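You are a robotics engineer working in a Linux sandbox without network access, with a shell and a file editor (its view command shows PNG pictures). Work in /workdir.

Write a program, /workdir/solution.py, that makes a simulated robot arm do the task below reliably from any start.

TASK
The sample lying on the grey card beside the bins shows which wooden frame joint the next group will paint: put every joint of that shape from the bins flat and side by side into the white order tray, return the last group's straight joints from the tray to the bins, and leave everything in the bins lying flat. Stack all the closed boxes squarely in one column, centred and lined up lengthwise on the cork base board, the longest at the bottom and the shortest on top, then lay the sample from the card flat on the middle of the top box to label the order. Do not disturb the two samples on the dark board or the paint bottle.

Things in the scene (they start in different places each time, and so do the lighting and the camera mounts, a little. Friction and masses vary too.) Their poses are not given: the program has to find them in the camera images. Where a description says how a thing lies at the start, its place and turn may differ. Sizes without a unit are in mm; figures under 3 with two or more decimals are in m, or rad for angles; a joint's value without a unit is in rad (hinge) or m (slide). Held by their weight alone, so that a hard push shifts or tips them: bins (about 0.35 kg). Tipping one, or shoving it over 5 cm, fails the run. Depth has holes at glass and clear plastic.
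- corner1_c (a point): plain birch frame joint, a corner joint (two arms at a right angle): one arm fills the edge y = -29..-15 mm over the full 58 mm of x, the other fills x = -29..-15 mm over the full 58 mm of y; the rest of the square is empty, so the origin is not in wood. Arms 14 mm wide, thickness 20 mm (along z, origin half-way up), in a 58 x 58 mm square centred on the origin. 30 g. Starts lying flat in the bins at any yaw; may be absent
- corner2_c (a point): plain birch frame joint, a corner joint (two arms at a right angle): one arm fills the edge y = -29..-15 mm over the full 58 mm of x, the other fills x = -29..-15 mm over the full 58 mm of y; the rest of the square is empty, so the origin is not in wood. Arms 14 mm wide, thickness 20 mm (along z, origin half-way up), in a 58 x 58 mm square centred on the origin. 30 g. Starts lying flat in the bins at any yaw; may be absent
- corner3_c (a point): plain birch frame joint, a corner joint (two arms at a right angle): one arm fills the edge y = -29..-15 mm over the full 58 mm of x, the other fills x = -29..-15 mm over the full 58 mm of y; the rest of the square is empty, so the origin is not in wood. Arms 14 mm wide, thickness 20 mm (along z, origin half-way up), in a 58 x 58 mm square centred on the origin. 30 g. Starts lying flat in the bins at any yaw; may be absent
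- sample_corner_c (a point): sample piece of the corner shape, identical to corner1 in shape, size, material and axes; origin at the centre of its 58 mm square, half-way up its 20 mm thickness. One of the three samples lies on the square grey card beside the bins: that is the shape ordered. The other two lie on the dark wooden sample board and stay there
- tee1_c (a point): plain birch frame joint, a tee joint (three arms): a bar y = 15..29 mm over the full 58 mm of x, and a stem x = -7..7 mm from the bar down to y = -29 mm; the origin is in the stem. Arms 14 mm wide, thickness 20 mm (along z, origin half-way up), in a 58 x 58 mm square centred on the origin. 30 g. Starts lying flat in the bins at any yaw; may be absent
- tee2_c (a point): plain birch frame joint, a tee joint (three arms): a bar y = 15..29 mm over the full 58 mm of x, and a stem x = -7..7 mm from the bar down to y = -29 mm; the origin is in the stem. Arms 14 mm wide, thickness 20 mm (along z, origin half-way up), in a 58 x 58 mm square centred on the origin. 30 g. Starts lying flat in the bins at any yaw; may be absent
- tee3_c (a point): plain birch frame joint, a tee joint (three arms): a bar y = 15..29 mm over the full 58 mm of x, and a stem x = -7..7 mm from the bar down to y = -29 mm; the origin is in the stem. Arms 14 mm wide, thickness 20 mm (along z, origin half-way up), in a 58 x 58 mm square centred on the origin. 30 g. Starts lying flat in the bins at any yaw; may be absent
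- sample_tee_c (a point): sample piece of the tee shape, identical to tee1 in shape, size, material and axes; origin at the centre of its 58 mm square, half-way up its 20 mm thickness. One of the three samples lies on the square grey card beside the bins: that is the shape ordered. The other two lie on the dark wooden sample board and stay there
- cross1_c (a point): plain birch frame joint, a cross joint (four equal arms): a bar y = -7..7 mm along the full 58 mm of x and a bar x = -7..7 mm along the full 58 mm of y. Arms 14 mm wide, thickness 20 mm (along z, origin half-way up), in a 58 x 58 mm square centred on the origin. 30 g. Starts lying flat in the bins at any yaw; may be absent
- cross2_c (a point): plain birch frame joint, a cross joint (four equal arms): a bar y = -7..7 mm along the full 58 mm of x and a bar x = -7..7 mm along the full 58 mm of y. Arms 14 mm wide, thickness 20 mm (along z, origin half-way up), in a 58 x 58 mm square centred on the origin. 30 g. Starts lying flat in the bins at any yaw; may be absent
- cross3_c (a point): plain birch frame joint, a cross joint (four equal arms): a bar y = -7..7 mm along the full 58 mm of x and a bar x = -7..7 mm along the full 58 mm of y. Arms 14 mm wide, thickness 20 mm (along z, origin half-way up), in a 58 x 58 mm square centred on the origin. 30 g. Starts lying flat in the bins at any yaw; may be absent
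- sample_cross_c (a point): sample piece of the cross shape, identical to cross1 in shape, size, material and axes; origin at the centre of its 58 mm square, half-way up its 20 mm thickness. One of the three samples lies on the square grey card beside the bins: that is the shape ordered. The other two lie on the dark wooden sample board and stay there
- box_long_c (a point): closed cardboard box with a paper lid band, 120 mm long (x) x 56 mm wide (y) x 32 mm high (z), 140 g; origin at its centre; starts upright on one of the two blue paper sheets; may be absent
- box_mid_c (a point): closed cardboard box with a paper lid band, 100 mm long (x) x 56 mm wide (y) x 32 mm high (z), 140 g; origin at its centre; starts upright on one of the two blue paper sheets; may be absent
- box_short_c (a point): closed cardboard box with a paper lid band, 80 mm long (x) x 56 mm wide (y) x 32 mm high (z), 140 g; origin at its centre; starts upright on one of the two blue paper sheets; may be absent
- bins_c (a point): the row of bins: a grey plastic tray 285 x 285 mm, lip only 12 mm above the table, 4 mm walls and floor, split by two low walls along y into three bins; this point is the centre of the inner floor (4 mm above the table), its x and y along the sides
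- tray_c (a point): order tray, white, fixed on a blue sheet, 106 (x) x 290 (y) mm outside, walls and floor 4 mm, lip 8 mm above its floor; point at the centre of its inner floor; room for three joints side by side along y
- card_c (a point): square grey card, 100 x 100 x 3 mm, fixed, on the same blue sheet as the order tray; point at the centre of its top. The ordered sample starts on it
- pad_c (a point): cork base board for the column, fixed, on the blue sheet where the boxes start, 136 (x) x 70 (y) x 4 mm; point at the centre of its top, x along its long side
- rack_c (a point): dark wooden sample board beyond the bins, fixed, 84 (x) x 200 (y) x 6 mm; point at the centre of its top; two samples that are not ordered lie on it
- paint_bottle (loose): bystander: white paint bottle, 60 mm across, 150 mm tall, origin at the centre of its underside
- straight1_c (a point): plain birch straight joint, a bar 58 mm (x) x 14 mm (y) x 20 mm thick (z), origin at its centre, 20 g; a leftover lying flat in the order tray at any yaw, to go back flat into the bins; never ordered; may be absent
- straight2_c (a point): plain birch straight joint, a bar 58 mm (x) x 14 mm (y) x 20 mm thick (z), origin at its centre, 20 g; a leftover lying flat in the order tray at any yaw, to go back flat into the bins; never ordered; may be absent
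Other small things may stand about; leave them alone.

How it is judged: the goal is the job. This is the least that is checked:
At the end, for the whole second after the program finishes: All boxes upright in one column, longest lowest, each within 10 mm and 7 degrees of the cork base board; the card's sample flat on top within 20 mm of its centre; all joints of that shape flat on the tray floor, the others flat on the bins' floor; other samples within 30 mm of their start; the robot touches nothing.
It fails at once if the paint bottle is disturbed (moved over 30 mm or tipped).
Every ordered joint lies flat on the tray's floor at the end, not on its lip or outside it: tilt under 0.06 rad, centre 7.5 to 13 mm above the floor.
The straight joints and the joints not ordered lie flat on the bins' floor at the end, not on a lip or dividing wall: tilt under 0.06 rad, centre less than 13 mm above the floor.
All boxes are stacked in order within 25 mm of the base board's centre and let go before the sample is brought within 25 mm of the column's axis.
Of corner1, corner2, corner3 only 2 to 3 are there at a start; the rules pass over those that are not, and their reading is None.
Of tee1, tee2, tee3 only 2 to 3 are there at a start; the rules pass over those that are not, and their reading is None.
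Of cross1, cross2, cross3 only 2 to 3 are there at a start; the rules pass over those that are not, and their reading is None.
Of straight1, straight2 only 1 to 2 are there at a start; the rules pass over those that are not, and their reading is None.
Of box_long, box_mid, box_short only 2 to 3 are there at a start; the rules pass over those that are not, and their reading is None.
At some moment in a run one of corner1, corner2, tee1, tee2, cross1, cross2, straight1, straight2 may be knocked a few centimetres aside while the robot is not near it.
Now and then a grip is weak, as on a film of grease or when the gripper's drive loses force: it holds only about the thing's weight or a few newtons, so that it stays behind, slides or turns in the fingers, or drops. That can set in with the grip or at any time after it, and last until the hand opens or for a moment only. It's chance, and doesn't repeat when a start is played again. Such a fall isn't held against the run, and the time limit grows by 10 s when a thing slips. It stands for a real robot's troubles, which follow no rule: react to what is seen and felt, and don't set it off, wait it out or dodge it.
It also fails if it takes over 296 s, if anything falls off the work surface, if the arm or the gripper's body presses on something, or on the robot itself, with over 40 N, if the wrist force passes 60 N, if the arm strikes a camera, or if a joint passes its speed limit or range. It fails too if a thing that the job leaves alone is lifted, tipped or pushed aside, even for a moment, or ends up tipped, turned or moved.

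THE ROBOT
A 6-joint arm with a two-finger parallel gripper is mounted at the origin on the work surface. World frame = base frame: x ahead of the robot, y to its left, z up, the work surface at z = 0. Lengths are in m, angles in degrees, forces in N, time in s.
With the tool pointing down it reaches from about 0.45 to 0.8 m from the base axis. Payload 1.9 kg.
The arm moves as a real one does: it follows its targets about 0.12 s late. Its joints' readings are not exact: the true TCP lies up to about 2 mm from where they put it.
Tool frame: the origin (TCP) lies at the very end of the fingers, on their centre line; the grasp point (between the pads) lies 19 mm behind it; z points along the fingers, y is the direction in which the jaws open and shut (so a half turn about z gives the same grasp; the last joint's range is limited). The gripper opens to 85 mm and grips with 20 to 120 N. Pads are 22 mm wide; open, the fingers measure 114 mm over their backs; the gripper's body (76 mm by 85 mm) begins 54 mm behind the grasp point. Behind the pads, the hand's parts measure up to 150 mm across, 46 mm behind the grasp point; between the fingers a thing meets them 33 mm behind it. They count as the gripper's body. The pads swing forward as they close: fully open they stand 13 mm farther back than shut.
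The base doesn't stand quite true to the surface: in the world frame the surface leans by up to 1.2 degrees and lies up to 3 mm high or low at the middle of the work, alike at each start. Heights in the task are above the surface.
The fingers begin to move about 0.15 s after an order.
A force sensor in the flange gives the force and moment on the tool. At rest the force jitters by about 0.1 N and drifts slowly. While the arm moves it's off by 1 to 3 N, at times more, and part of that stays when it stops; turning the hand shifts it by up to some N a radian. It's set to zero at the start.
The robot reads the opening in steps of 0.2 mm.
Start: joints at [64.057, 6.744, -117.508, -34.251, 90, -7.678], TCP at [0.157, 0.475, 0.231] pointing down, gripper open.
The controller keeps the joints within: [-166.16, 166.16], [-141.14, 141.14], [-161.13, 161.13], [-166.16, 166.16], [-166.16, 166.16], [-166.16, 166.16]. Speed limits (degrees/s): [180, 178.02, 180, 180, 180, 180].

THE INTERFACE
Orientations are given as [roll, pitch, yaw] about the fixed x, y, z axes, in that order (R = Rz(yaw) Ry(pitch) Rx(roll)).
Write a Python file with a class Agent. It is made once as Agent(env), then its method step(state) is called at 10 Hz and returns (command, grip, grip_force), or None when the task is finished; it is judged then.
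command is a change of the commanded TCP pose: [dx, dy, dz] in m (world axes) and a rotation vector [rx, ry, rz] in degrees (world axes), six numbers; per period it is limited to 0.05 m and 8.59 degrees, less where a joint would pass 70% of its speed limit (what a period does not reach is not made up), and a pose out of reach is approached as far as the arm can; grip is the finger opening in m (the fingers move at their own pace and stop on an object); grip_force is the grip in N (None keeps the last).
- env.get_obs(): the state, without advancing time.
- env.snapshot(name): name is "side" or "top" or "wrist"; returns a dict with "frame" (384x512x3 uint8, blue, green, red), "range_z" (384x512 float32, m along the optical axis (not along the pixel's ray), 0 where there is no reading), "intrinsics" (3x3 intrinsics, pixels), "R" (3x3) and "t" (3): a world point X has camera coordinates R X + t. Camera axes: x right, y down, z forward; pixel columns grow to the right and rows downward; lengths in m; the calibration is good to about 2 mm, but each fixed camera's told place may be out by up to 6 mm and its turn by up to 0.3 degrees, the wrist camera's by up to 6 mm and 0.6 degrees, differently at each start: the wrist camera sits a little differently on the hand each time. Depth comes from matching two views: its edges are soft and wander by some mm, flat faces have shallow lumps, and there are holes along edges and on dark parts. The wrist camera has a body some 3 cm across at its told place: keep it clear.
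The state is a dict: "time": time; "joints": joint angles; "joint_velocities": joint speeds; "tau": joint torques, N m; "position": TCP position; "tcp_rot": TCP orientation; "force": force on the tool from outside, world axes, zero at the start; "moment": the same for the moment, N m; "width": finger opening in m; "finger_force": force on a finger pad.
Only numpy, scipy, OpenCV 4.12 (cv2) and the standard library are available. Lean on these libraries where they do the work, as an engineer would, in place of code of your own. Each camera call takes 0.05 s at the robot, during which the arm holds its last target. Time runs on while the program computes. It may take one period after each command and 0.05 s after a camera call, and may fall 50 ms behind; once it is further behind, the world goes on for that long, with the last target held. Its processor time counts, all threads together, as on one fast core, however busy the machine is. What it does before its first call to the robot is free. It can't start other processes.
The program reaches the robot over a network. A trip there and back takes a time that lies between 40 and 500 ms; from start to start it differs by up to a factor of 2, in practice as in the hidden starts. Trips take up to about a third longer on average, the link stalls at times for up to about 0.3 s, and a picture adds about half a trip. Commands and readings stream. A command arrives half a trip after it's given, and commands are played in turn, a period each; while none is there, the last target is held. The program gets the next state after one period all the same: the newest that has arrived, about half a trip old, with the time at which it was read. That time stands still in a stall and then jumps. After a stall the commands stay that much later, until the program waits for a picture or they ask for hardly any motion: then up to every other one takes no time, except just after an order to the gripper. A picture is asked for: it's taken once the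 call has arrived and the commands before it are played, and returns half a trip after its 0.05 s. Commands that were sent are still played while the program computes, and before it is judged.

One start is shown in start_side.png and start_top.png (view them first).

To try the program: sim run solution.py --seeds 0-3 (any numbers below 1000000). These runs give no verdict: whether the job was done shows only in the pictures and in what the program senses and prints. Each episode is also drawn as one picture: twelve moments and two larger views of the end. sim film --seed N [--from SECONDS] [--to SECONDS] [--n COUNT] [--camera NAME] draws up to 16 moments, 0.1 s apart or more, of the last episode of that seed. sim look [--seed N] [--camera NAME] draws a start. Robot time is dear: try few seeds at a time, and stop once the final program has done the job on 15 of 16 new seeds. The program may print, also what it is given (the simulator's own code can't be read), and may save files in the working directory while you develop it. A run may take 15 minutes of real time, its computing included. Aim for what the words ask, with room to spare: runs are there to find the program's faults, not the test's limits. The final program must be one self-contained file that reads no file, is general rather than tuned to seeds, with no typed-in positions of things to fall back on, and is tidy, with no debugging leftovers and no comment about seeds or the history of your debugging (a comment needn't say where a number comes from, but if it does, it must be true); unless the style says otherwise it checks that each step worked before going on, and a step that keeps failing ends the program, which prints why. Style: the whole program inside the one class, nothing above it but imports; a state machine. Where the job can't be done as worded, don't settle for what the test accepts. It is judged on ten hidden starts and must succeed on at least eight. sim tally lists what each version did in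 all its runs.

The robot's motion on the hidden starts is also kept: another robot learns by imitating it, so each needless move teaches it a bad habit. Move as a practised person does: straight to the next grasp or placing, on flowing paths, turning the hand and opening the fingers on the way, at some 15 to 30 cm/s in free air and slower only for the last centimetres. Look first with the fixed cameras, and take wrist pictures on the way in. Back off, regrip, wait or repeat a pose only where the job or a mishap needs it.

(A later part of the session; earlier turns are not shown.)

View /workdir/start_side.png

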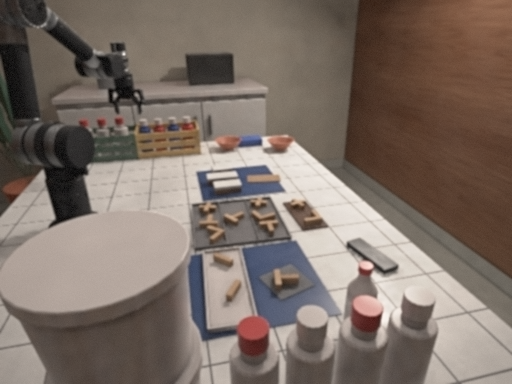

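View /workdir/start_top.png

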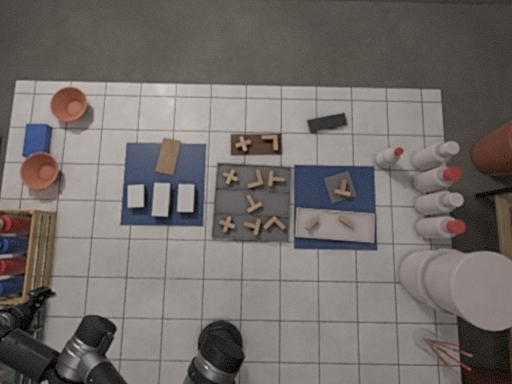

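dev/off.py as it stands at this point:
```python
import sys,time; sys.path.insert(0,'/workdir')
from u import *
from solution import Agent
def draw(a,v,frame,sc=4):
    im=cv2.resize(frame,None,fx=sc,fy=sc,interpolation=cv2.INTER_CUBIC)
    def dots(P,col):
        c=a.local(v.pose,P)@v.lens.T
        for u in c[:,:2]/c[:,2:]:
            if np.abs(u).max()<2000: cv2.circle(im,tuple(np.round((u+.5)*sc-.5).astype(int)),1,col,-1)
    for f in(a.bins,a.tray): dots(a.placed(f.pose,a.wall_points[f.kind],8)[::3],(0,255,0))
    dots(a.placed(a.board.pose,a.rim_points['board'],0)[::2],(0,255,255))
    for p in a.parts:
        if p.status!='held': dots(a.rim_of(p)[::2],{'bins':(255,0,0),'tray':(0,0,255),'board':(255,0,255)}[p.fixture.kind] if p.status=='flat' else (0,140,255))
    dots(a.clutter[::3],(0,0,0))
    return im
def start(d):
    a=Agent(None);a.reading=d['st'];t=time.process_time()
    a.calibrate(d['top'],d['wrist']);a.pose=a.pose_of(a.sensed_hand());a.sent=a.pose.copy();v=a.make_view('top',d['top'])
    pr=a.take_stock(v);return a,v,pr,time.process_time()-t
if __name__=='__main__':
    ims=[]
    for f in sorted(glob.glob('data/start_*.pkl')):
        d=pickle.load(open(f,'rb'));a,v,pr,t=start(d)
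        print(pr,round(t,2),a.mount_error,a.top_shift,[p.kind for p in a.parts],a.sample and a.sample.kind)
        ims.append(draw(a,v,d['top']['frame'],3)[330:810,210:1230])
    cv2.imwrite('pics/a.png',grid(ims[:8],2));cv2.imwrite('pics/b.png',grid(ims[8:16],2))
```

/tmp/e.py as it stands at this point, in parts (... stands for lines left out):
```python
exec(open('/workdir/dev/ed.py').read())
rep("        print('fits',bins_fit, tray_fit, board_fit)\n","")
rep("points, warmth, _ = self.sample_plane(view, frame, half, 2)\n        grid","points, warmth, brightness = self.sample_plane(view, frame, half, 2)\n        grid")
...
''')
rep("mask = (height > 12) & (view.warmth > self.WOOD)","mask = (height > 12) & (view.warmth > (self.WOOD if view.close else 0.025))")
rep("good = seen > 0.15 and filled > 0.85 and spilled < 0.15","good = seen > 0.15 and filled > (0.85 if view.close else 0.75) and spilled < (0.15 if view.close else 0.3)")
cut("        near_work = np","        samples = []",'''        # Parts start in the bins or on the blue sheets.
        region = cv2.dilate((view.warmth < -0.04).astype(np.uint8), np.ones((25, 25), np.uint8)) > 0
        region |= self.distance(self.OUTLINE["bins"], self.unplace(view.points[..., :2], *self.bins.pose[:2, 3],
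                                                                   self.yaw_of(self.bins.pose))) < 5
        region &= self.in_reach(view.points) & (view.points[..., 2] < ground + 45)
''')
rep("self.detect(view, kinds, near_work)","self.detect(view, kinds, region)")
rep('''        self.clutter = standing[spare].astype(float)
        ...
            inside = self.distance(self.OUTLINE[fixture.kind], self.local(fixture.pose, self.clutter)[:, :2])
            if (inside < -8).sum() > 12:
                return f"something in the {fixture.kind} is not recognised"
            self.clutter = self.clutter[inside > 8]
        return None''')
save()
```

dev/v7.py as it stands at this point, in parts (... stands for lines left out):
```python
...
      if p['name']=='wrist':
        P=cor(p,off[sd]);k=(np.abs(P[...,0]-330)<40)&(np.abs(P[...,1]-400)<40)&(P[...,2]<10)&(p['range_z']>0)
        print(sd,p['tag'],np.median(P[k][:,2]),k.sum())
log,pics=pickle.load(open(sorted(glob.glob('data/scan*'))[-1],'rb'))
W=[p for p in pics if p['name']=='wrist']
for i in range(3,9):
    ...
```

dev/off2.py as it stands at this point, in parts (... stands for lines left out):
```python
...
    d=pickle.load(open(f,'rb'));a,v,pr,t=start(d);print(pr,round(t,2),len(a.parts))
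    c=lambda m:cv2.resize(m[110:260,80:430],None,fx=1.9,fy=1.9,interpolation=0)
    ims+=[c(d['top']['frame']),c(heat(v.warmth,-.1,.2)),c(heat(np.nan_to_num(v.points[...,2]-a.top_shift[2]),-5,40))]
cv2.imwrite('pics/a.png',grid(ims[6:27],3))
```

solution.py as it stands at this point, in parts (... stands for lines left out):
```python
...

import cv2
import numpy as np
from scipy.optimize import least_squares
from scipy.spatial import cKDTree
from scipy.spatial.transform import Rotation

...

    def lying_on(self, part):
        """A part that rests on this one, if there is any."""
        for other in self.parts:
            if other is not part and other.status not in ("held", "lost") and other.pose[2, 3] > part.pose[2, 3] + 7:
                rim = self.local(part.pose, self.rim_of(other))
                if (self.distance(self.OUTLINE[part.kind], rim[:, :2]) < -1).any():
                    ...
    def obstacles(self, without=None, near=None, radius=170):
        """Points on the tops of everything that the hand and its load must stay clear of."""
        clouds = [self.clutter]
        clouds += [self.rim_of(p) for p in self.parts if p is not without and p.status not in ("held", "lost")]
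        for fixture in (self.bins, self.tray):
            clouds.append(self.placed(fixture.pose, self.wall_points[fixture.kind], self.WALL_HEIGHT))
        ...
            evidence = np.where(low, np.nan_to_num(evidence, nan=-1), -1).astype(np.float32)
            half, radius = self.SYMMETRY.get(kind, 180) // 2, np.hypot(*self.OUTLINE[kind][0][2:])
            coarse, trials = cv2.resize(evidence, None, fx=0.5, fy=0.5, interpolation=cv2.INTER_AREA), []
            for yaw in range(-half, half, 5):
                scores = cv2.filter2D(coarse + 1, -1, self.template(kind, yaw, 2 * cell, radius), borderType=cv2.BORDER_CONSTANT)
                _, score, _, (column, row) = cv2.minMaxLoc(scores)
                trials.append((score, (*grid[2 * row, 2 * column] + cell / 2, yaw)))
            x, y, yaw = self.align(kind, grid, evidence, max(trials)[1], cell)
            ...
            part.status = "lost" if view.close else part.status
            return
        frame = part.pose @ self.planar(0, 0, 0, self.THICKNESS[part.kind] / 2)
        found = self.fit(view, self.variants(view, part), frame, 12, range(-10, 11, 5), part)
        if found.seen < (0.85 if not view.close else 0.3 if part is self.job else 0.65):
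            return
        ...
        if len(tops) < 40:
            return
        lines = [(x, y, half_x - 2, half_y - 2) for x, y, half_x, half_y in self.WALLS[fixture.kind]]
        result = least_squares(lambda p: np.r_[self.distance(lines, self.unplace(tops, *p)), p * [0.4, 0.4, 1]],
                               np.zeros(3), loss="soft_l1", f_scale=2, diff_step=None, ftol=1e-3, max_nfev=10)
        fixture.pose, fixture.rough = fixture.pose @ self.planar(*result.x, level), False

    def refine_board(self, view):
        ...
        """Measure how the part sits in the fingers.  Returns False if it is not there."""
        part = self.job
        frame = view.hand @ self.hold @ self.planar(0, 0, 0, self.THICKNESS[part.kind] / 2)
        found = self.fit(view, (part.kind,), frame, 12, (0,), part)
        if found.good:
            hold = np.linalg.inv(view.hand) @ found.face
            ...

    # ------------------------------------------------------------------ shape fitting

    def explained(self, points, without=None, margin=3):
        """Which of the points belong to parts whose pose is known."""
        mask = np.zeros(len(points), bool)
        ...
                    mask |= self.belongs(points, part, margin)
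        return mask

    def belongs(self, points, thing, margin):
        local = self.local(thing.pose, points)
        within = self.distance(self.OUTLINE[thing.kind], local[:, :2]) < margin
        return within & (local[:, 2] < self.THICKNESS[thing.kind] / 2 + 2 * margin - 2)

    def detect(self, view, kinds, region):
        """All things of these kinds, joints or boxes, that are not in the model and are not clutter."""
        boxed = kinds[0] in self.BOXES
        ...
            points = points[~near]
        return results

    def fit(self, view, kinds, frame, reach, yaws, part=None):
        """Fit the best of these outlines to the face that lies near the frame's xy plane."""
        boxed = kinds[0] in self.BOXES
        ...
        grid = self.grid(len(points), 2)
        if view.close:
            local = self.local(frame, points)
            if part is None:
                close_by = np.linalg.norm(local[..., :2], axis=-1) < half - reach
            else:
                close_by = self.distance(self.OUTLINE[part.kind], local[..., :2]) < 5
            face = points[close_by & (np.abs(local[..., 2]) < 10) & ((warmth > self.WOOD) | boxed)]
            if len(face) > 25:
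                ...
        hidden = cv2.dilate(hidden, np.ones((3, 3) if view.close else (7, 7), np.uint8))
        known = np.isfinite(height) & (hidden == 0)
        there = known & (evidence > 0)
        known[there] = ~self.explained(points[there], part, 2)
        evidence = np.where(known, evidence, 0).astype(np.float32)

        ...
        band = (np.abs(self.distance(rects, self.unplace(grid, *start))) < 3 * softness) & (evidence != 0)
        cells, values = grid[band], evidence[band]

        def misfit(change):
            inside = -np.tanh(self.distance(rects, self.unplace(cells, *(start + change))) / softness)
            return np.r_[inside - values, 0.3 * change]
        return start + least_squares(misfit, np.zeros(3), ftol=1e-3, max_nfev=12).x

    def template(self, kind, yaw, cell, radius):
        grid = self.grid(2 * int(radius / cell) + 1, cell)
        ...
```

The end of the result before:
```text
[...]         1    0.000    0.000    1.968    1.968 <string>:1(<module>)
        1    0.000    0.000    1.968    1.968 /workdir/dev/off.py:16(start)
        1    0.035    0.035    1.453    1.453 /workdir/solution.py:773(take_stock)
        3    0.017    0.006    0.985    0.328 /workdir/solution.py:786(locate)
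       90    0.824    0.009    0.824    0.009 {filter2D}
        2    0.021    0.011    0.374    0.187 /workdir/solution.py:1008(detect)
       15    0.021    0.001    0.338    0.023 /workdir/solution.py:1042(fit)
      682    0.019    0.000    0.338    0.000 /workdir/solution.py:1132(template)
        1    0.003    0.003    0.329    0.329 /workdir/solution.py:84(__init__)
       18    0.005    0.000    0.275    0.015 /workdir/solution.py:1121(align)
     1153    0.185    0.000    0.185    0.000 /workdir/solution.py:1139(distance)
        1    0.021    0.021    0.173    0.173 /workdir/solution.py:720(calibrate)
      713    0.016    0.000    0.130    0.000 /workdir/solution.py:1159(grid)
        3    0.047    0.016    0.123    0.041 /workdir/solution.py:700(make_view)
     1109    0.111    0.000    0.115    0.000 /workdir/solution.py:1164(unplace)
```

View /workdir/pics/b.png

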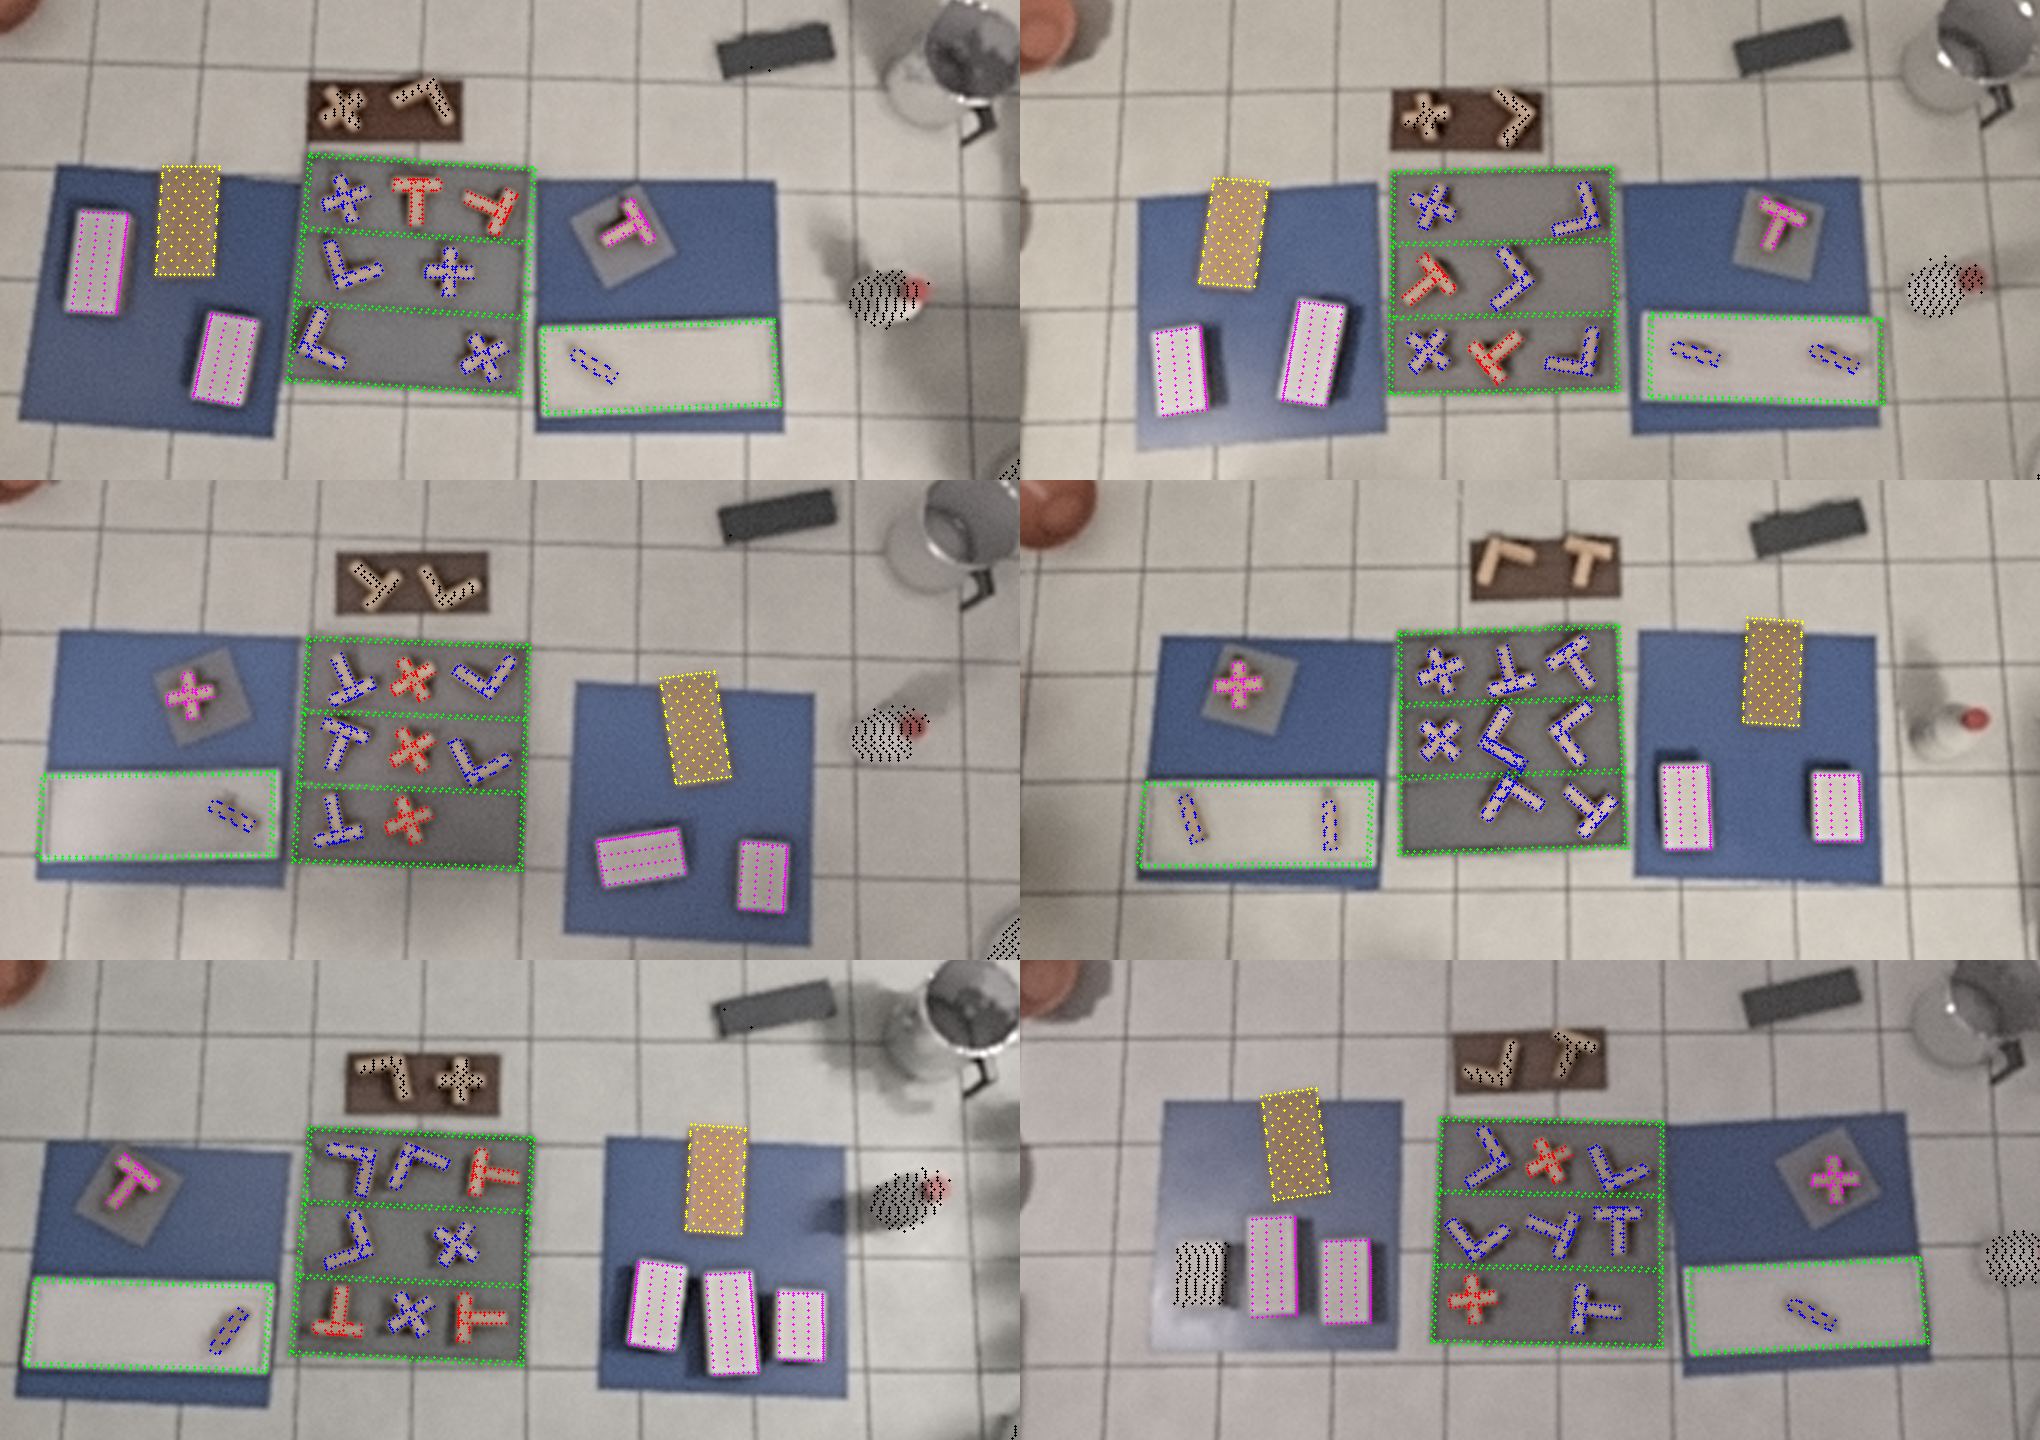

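```bash
cd /workdir; export OMP_NUM_THREADS=1 OPENBLAS_NUM_THREADS=1; cat > /tmp/e.py <<'E'
exec(open('/workdir/dev/ed.py').read())
rep("from scipy.spatial import cKDTree","from scipy.signal import fftconvolve\nfrom scipy.spatial import cKDTree")
rep('''                scores = cv2.filter2D(coarse + 1, -1, self.template(kind, yaw, 2 * cell, radius), borderType=cv2.BORDER_CONSTANT)
''','''                scores = fftconvolve(coarse + 1, self.template(kind, yaw, 2 * cell, radius), mode="same")
''')
rep("range(-half, half, 5)","range(-half, half, 6)")
rep("least_squares(misfit, np.zeros(3), ftol=1e-3, max_nfev=12).x","leastsq(misfit, np.zeros(3), ftol=3e-3, full_output=True)[0]")
rep("import least_squares","import leastsq")
cut("        result = least_squares(lambda","        fixture.pose, fixture.rough",'''
        def misfit(change):
            return np.r_[np.sqrt(np.hypot(self.distance(lines, self.unplace(tops, *change)), 2) - 1.9), change * [0.2, 0.2, 0.5]]
        change = leastsq(misfit, np.zeros(3), ftol=3e-3, full_output=True)[0]
''')
rep("self.planar(*result.x, level)","self.planar(*change, level)")
cut("        # Parts start in the bins or","        samples = []",'''        # Parts start in the bins or on the blue sheets.
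        sheets = (view.warmth < -0.025) & (view.points[..., 2] < ground + 10)
        region = cv2.dilate(cv2.erode(sheets.astype(np.uint8), None), np.ones((41, 41), np.uint8)) > 0
        region |= np.linalg.norm(view.points[..., :2] - self.bins.pose[:2, 3], axis=-1) < 200
        region &= self.in_reach(view.points) & (view.points[..., 2] < ground + 45)
''')
rep('''            self.clutter = self.clutter[inside > 8]
''','''            self.clutter = self.clutter[inside > 8]
        by_board = np.linalg.norm(self.clutter[:, :2] - self.board.pose[:2, 3], axis=1) < 250
        if (by_board & (np.abs(self.clutter[:, 2] - ground - 34) < 5)).sum() > 200:
            return "something beside the base board is not recognised"
''')
cut("    def detect(self","    def fit(self",'''    def blobs(self, view, boxed, region):
        """Point sets of raised things, white or wooden, that are neither in the model nor clutter."""
        stride, margin = (4, 4) if view.close else (1, 8)
        points, warmth, brightness, region = (image[::stride, ::stride]
                                              for image in (view.points, view.warmth, view.brightness, region))
        height = points[..., 2] - self.top_shift[2]
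        if boxed:
            mask = (height > 26) & (np.abs(warmth) < self.WOOD) & (brightness > 0.4)
        else:
            mask = (height > (12 if view.close else 15)) & (warmth > (self.WOOD if view.close else 0.025))
        mask &= region & (height < 135)
        mask[mask] = ~self.explained(points[mask], margin=margin)
        if len(self.clutter) and mask.any():
            mask[mask] = np.isinf(cKDTree(self.clutter[:, :2]).query(points[mask][:, :2], distance_upper_bound=10)[0])
        count, labels, stats, _ = cv2.connectedComponentsWithStats(mask.astype(np.uint8))
        return [points[labels == i].astype(float) for i in range(1, count) if stats[i, cv2.CC_STAT_AREA] >= 20]

    def detect(self, view, kinds, region):
        """All new things of these kinds, joints or boxes.  Those that touch are peeled off from one end."""
        boxed = kinds[0] in self.BOXES
        size, least = (130, 120) if boxed else (80, 20)
        results = []
        for points in self.blobs(view, boxed, region):
            while len(points) >= least:
                spread = np.linalg.norm(points[:, :2] - points[:, :2].mean(axis=0), axis=1)
                near = np.linalg.norm(points[:, :2] - points[np.argmax(spread), :2], axis=1) < size
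                frame = self.planar(*points[near, :2].mean(axis=0), 0, np.percentile(points[near, 2], 70))
                if view.close:
                    frame = self.fit_plane(points[near], frame, 1.2)
                found = self.fit(view, kinds, frame, 28, range(0, 360, 10), known=results)
                own = self.belongs(points, found, 4 if view.close else 8)
                if found.good and found.seen > 0.55 and own.sum() >= least / 2:
                    results.append(found)
                    near = own
                points = points[~near]
        return results

''')
rep("def fit(self, view, kinds, frame, reach, yaws, part=None):","def fit(self, view, kinds, frame, reach, yaws, others, expected=None):")
rep("range(0, 360, 10), known=results)","range(0, 360, 10), self.known() + results)")
rep("range(-10, 11, 5), part)","range(-10, 11, 5), self.known(part), part.kind)")
rep("frame, 12, (0,), part)","frame, 12, (0,), [], part.kind)")
rep('''            if part is None:
                close_by''','''            if expected is None:
                close_by''')
rep("close_by = self.distance(self.OUTLINE[part.kind], local[..., :2]) < 5","close_by = self.distance(self.OUTLINE[expected], local[..., :2]) < 5")
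rep("~self.explained(points[there], part, 2)","~self.explained(points[there], others, 2)")
rep("~self.explained(points[mask], margin=margin)","~self.explained(points[mask], self.known(), margin)")
cut("    def explained(self","    def belongs",'''    def known(self, without=None):
        return [p for p in self.parts if p is not without and p.status not in ("held", "lost")]

    def explained(self, points, things, margin):
        """Which of the points belong to any of these things."""
        mask = np.zeros(len(points), bool)
        if len(points):
            low, high = points[:, :2].min(axis=0) - 45, points[:, :2].max(axis=0) + 45
            for thing in things:
                if (low < thing.pose[:2, 3]).all() and (thing.pose[:2, 3] < high).all():
                    mask |= self.belongs(points, thing, margin)
        return mask

''')
rep('''[self.rim_of(p) for p in self.parts if p is not without and p.status not in ("held", "lost")]''',"[self.rim_of(p) for p in self.known(without)]")
rep('''        for other in self.parts:
            if other is not part and other.status not in ("held", "lost") and other.pose[2, 3] > part.pose[2, 3] + 7:''','''        for other in self.known(part):
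            if other.pose[2, 3] > part.pose[2, 3] + 7:''')
save()
E
python3 /tmp/e.py; python3 dev/off2.py; python3 dev/off.py >/dev/null
cat > dev/off3.py <<'E'
from off import *
import cProfile,pstats
log,pics=pickle.load(open(sorted(glob.glob('data/scan*'))[-1],'rb'))
a,v,pr,t=start(dict(top=pics[0],wrist=pics[1],st=log[0][0]));print(pr)
ims=[]
pf=cProfile.Profile()
for p in pics[2:]:
    t=time.process_time();pf.enable();v=a.make_view(p['name'],p);t1=time.process_time();a.observe(v);pf.disable()
    print(p['name'],p['tag'],round(t1-t,3),round(time.process_time()-t1,3),a.top_shift,[q.status for q in a.parts if q.status!='flat'],sum(q.seen_in is v for q in a.parts),*[np.r_[f.pose[:3,3],a.yaw_of(f.pose)] for f in (a.bins,a.tray,a.board)])
    if v.close: ims.append(draw(a,v,p['frame'],1.3))
for q in a.parts: print(q.kind,q.pose[:3,3],round(q.pose[2,3]-q.floor,1))
cv2.imwrite('pics/a.png',grid(ims,3))
pstats.Stats(pf).sort_stats('cumtime').print_stats(18)
E
python3 dev/off3.py | cut -c1-220
```

View /workdir/pics/a.png

```text
    straight [ 440.35 -426.66   15.88] 25.18294366111115 6.5 [0.9 1.  0. ] True
    cross [ 433.39 -187.08   13.76] 21.823329479592594 4.3 [0.89 1.   0.  ] True
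None 0.72 12
None 0.77 12
None 1.09 12
None 0.58 10
None 0.41 12
None 0.47 13
None 0.52 12
    straight [ 719.83 -135.67   19.94] 24.506977563645837 5.3 [0.01 1.   0.  ] False
None 0.78 13
None 0.58 11
None 0.73 12
None 0.83 12
None 0.77 13
None 0.82 13
    long box [487.13 282.41  18.92] 35.332421390720995 4.0 [0.97 0.99 0.11] True
None 0.81 13
None
wrist move5 0.01 0.076 [ 7.25  0.24 -6.02] [] 3 [549.02 -18.96  -2.02   0.22] [ 443.26 -318.52   -0.02   -2.66] [622.73 281.6    1.31  -2.88]
wrist rest 0.012 0.092 [ 7.25  0.24 -6.02] [] 2 [549.02 -18.96  -2.02   0.22] [ 443.26 -318.52   -0.02   -2.66] [622.73 280.85   1.82  -3.06]
top rest 0.012 0.111 [ 7.25  0.24 -6.02] [] 0 [549.02 -18.96  -2.02   0.22] [ 443.26 -318.52   -0.02   -2.66] [622.73 280.85   1.82  -3.06]
wrist move7 0.013 0.133 [10.17 -3.96 -5.51] [] 5 [552.6  -23.73   0.12   0.24] [ 446.18 -322.72    0.49   -2.66] [620.02 281.56   4.12  -3.03]
wrist move3 0.01 0.11 [10.23 -4.64 -5.48] [] 4 [551.39 -24.07   0.83   0.31] [ 446.24 -323.4     0.52   -2.66] [619.38 279.78   4.78  -3.36]
wrist rest 0.012 0.103 [10.23 -4.64 -5.48] [] 5 [551.25 -24.16   1.14   0.28] [ 446.24 -323.4     0.52   -2.66] [619.38 279.78   4.78  -3.36]
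top rest 0.01 0.1 [10.23 -4.64 -5.48] [] 0 [551.25 -24.16   1.14   0.28] [ 446.24 -323.4     0.52   -2.66] [619.38 279.78   4.78  -3.36]
wrist rest 0.01 0.098 [10.17 -4.82 -5.33] [] 5 [551.38 -24.62   1.05   0.37] [ 446.18 -323.58    0.67   -2.66] [619.38 279.78   4.78  -3.36]
top rest 0.01 0.124 [10.17 -4.82 -5.33] [] 0 [551.38 -24.62   1.05   0.37] [ 446.18 -323.58    0.67   -2.66] [619.38 279.78   4.78  -3.36]
wrist rest 0.013 0.135 [10.17 -4.82 -5.33] [] 6 [550.54 -24.46   1.03   0.33] [ 446.18 -323.58    0.67   -2.66] [619.38 279.78   4.78  -3.36]
top rest 0.011 0.12 [10.17 -4.82 -5.33] [] 0 [550.54 -24.46   1.03   0.33] [ 446.18 -323.58    0.67   -2.66] [619.38 279.78   4.78  -3.36]
wrist move5 0.012 0.085 [10.23 -5.   -5.18] [] 3 [548.29 -23.79   2.03   0.21] [ 445.39 -319.82    4.39   -1.47] [619.38 279.78   4.78  -3.36]
wrist rest 0.01 0.064 [10.23 -5.   -5.18] [] 2 [547.16 -23.91   2.72   0.34] [ 443.95 -328.98    4.58   -1.95] [619.38 279.78   4.78  -3.36]
  0.0 s  found the tee 4 mm from its last place (unsure)
top rest 0.016 0.191 [10.23 -5.   -5.18] ['unsure'] 1 [547.16 -23.91   2.72   0.34] [ 443.95 -328.98    4.58   -1.95] [619.38 279.78   4.78  -3.36]
wrist rest 0.014 0.026 [10.23 -5.   -5.18] ['unsure'] 0 [547.58 -26.42   2.65   0.31] [ 443.95 -328.98    4.58   -1.95] [619.38 279.78   4.78  -3.36]
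top rest 0.013 0.136 [10.23 -5.   -5.18] ['unsure'] 0 [547.58 -26.42   2.65   0.31] [ 443.95 -328.98    4.58   -1.95] [619.38 279.78   4.78  -3.36]
wrist rest 0.011 0.021 [10.23 -5.   -5.18] ['unsure'] 0 [547.58 -26.42   2.65   0.31] [ 443.95 -328.98    4.58   -1.95] [625.07 278.6    1.8   -2.61]
top rest 0.011 0.116 [10.23 -5.   -5.18] ['unsure'] 0 [547.58 -26.42   2.65   0.31] [ 443.95 -328.98    4.58   -1.95] [625.07 278.6    1.8   -2.61]
mid box [463.6  295.79  14.56] 16.5
long box [447.96 209.28  13.79] 16.4
short box [453.1  381.47  15.04] 16.6
cross [638.05  62.43  11.03] 10.0
cross [637.31 -24.02  11.07] 9.9
tee [ 618.91 -366.91   14.04] 10.2
tee [550.87  65.29  10.84] 9.8
corner [550.89 -23.82  11.11] 9.9
tee [ 552.77 -113.06    9.52] 10.0
cross [458.24 -60.36  11.89] 9.9
corner [464.79  63.5   10.59] 9.7
straight [ 445.15 -394.8    12.07] 10.0
         149487 function calls in 2.074 seconds

   Ordered by: cumulative time
   List reduced from 241 to 18 due to restriction <18>

   ncalls  tottime  percall  cumtime  percall filename:lineno(function)
       18    0.003    0.000    1.863    0.103 /workdir/solution.py:868(observe)
      138    0.130    0.001    1.531    0.011 /workdir/solution.py:1053(fit)
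      136    0.010    0.000    1.526    0.011 /workdir/solution.py:895(track)
      148    0.025    0.000    0.690    0.005 /workdir/solution.py:1132(align)
      158    0.030    0.000    0.573    0.004 {built-in method scipy.optimize._minpack._lmdif}
     2272    0.085    0.000    0.520    0.000 /workdir/solution.py:1138(misfit)
     3131    0.434    0.000    0.434    0.000 /workdir/solution.py:1150(distance)
       18    0.073    0.004    0.210    0.012 /workdir/solution.py:701(make_view)
       22    0.048    0.002    0.175    0.008 /workdir/solution.py:942(refine_walls)
     2754    0.158    0.000    0.167    0.000 /workdir/solution.py:1175(unplace)
      198    0.011    0.000    0.166    0.001 /workdir/solution.py:761(sample_plane)
      594    0.004    0.000    0.131    0.000 /workdir/solution.py:767(warp)
      594    0.127    0.000    0.127    0.000 {warpPerspective}
       49    0.040    0.001    0.096    0.002 /workdir/solution.py:1115(fit_plane)
      287    0.013    0.000    0.082    0.000 /workdir/solution.py:1170(grid)
      196    0.010    0.000    0.080    0.000 /workdir/solution.py:959(misfit)
```

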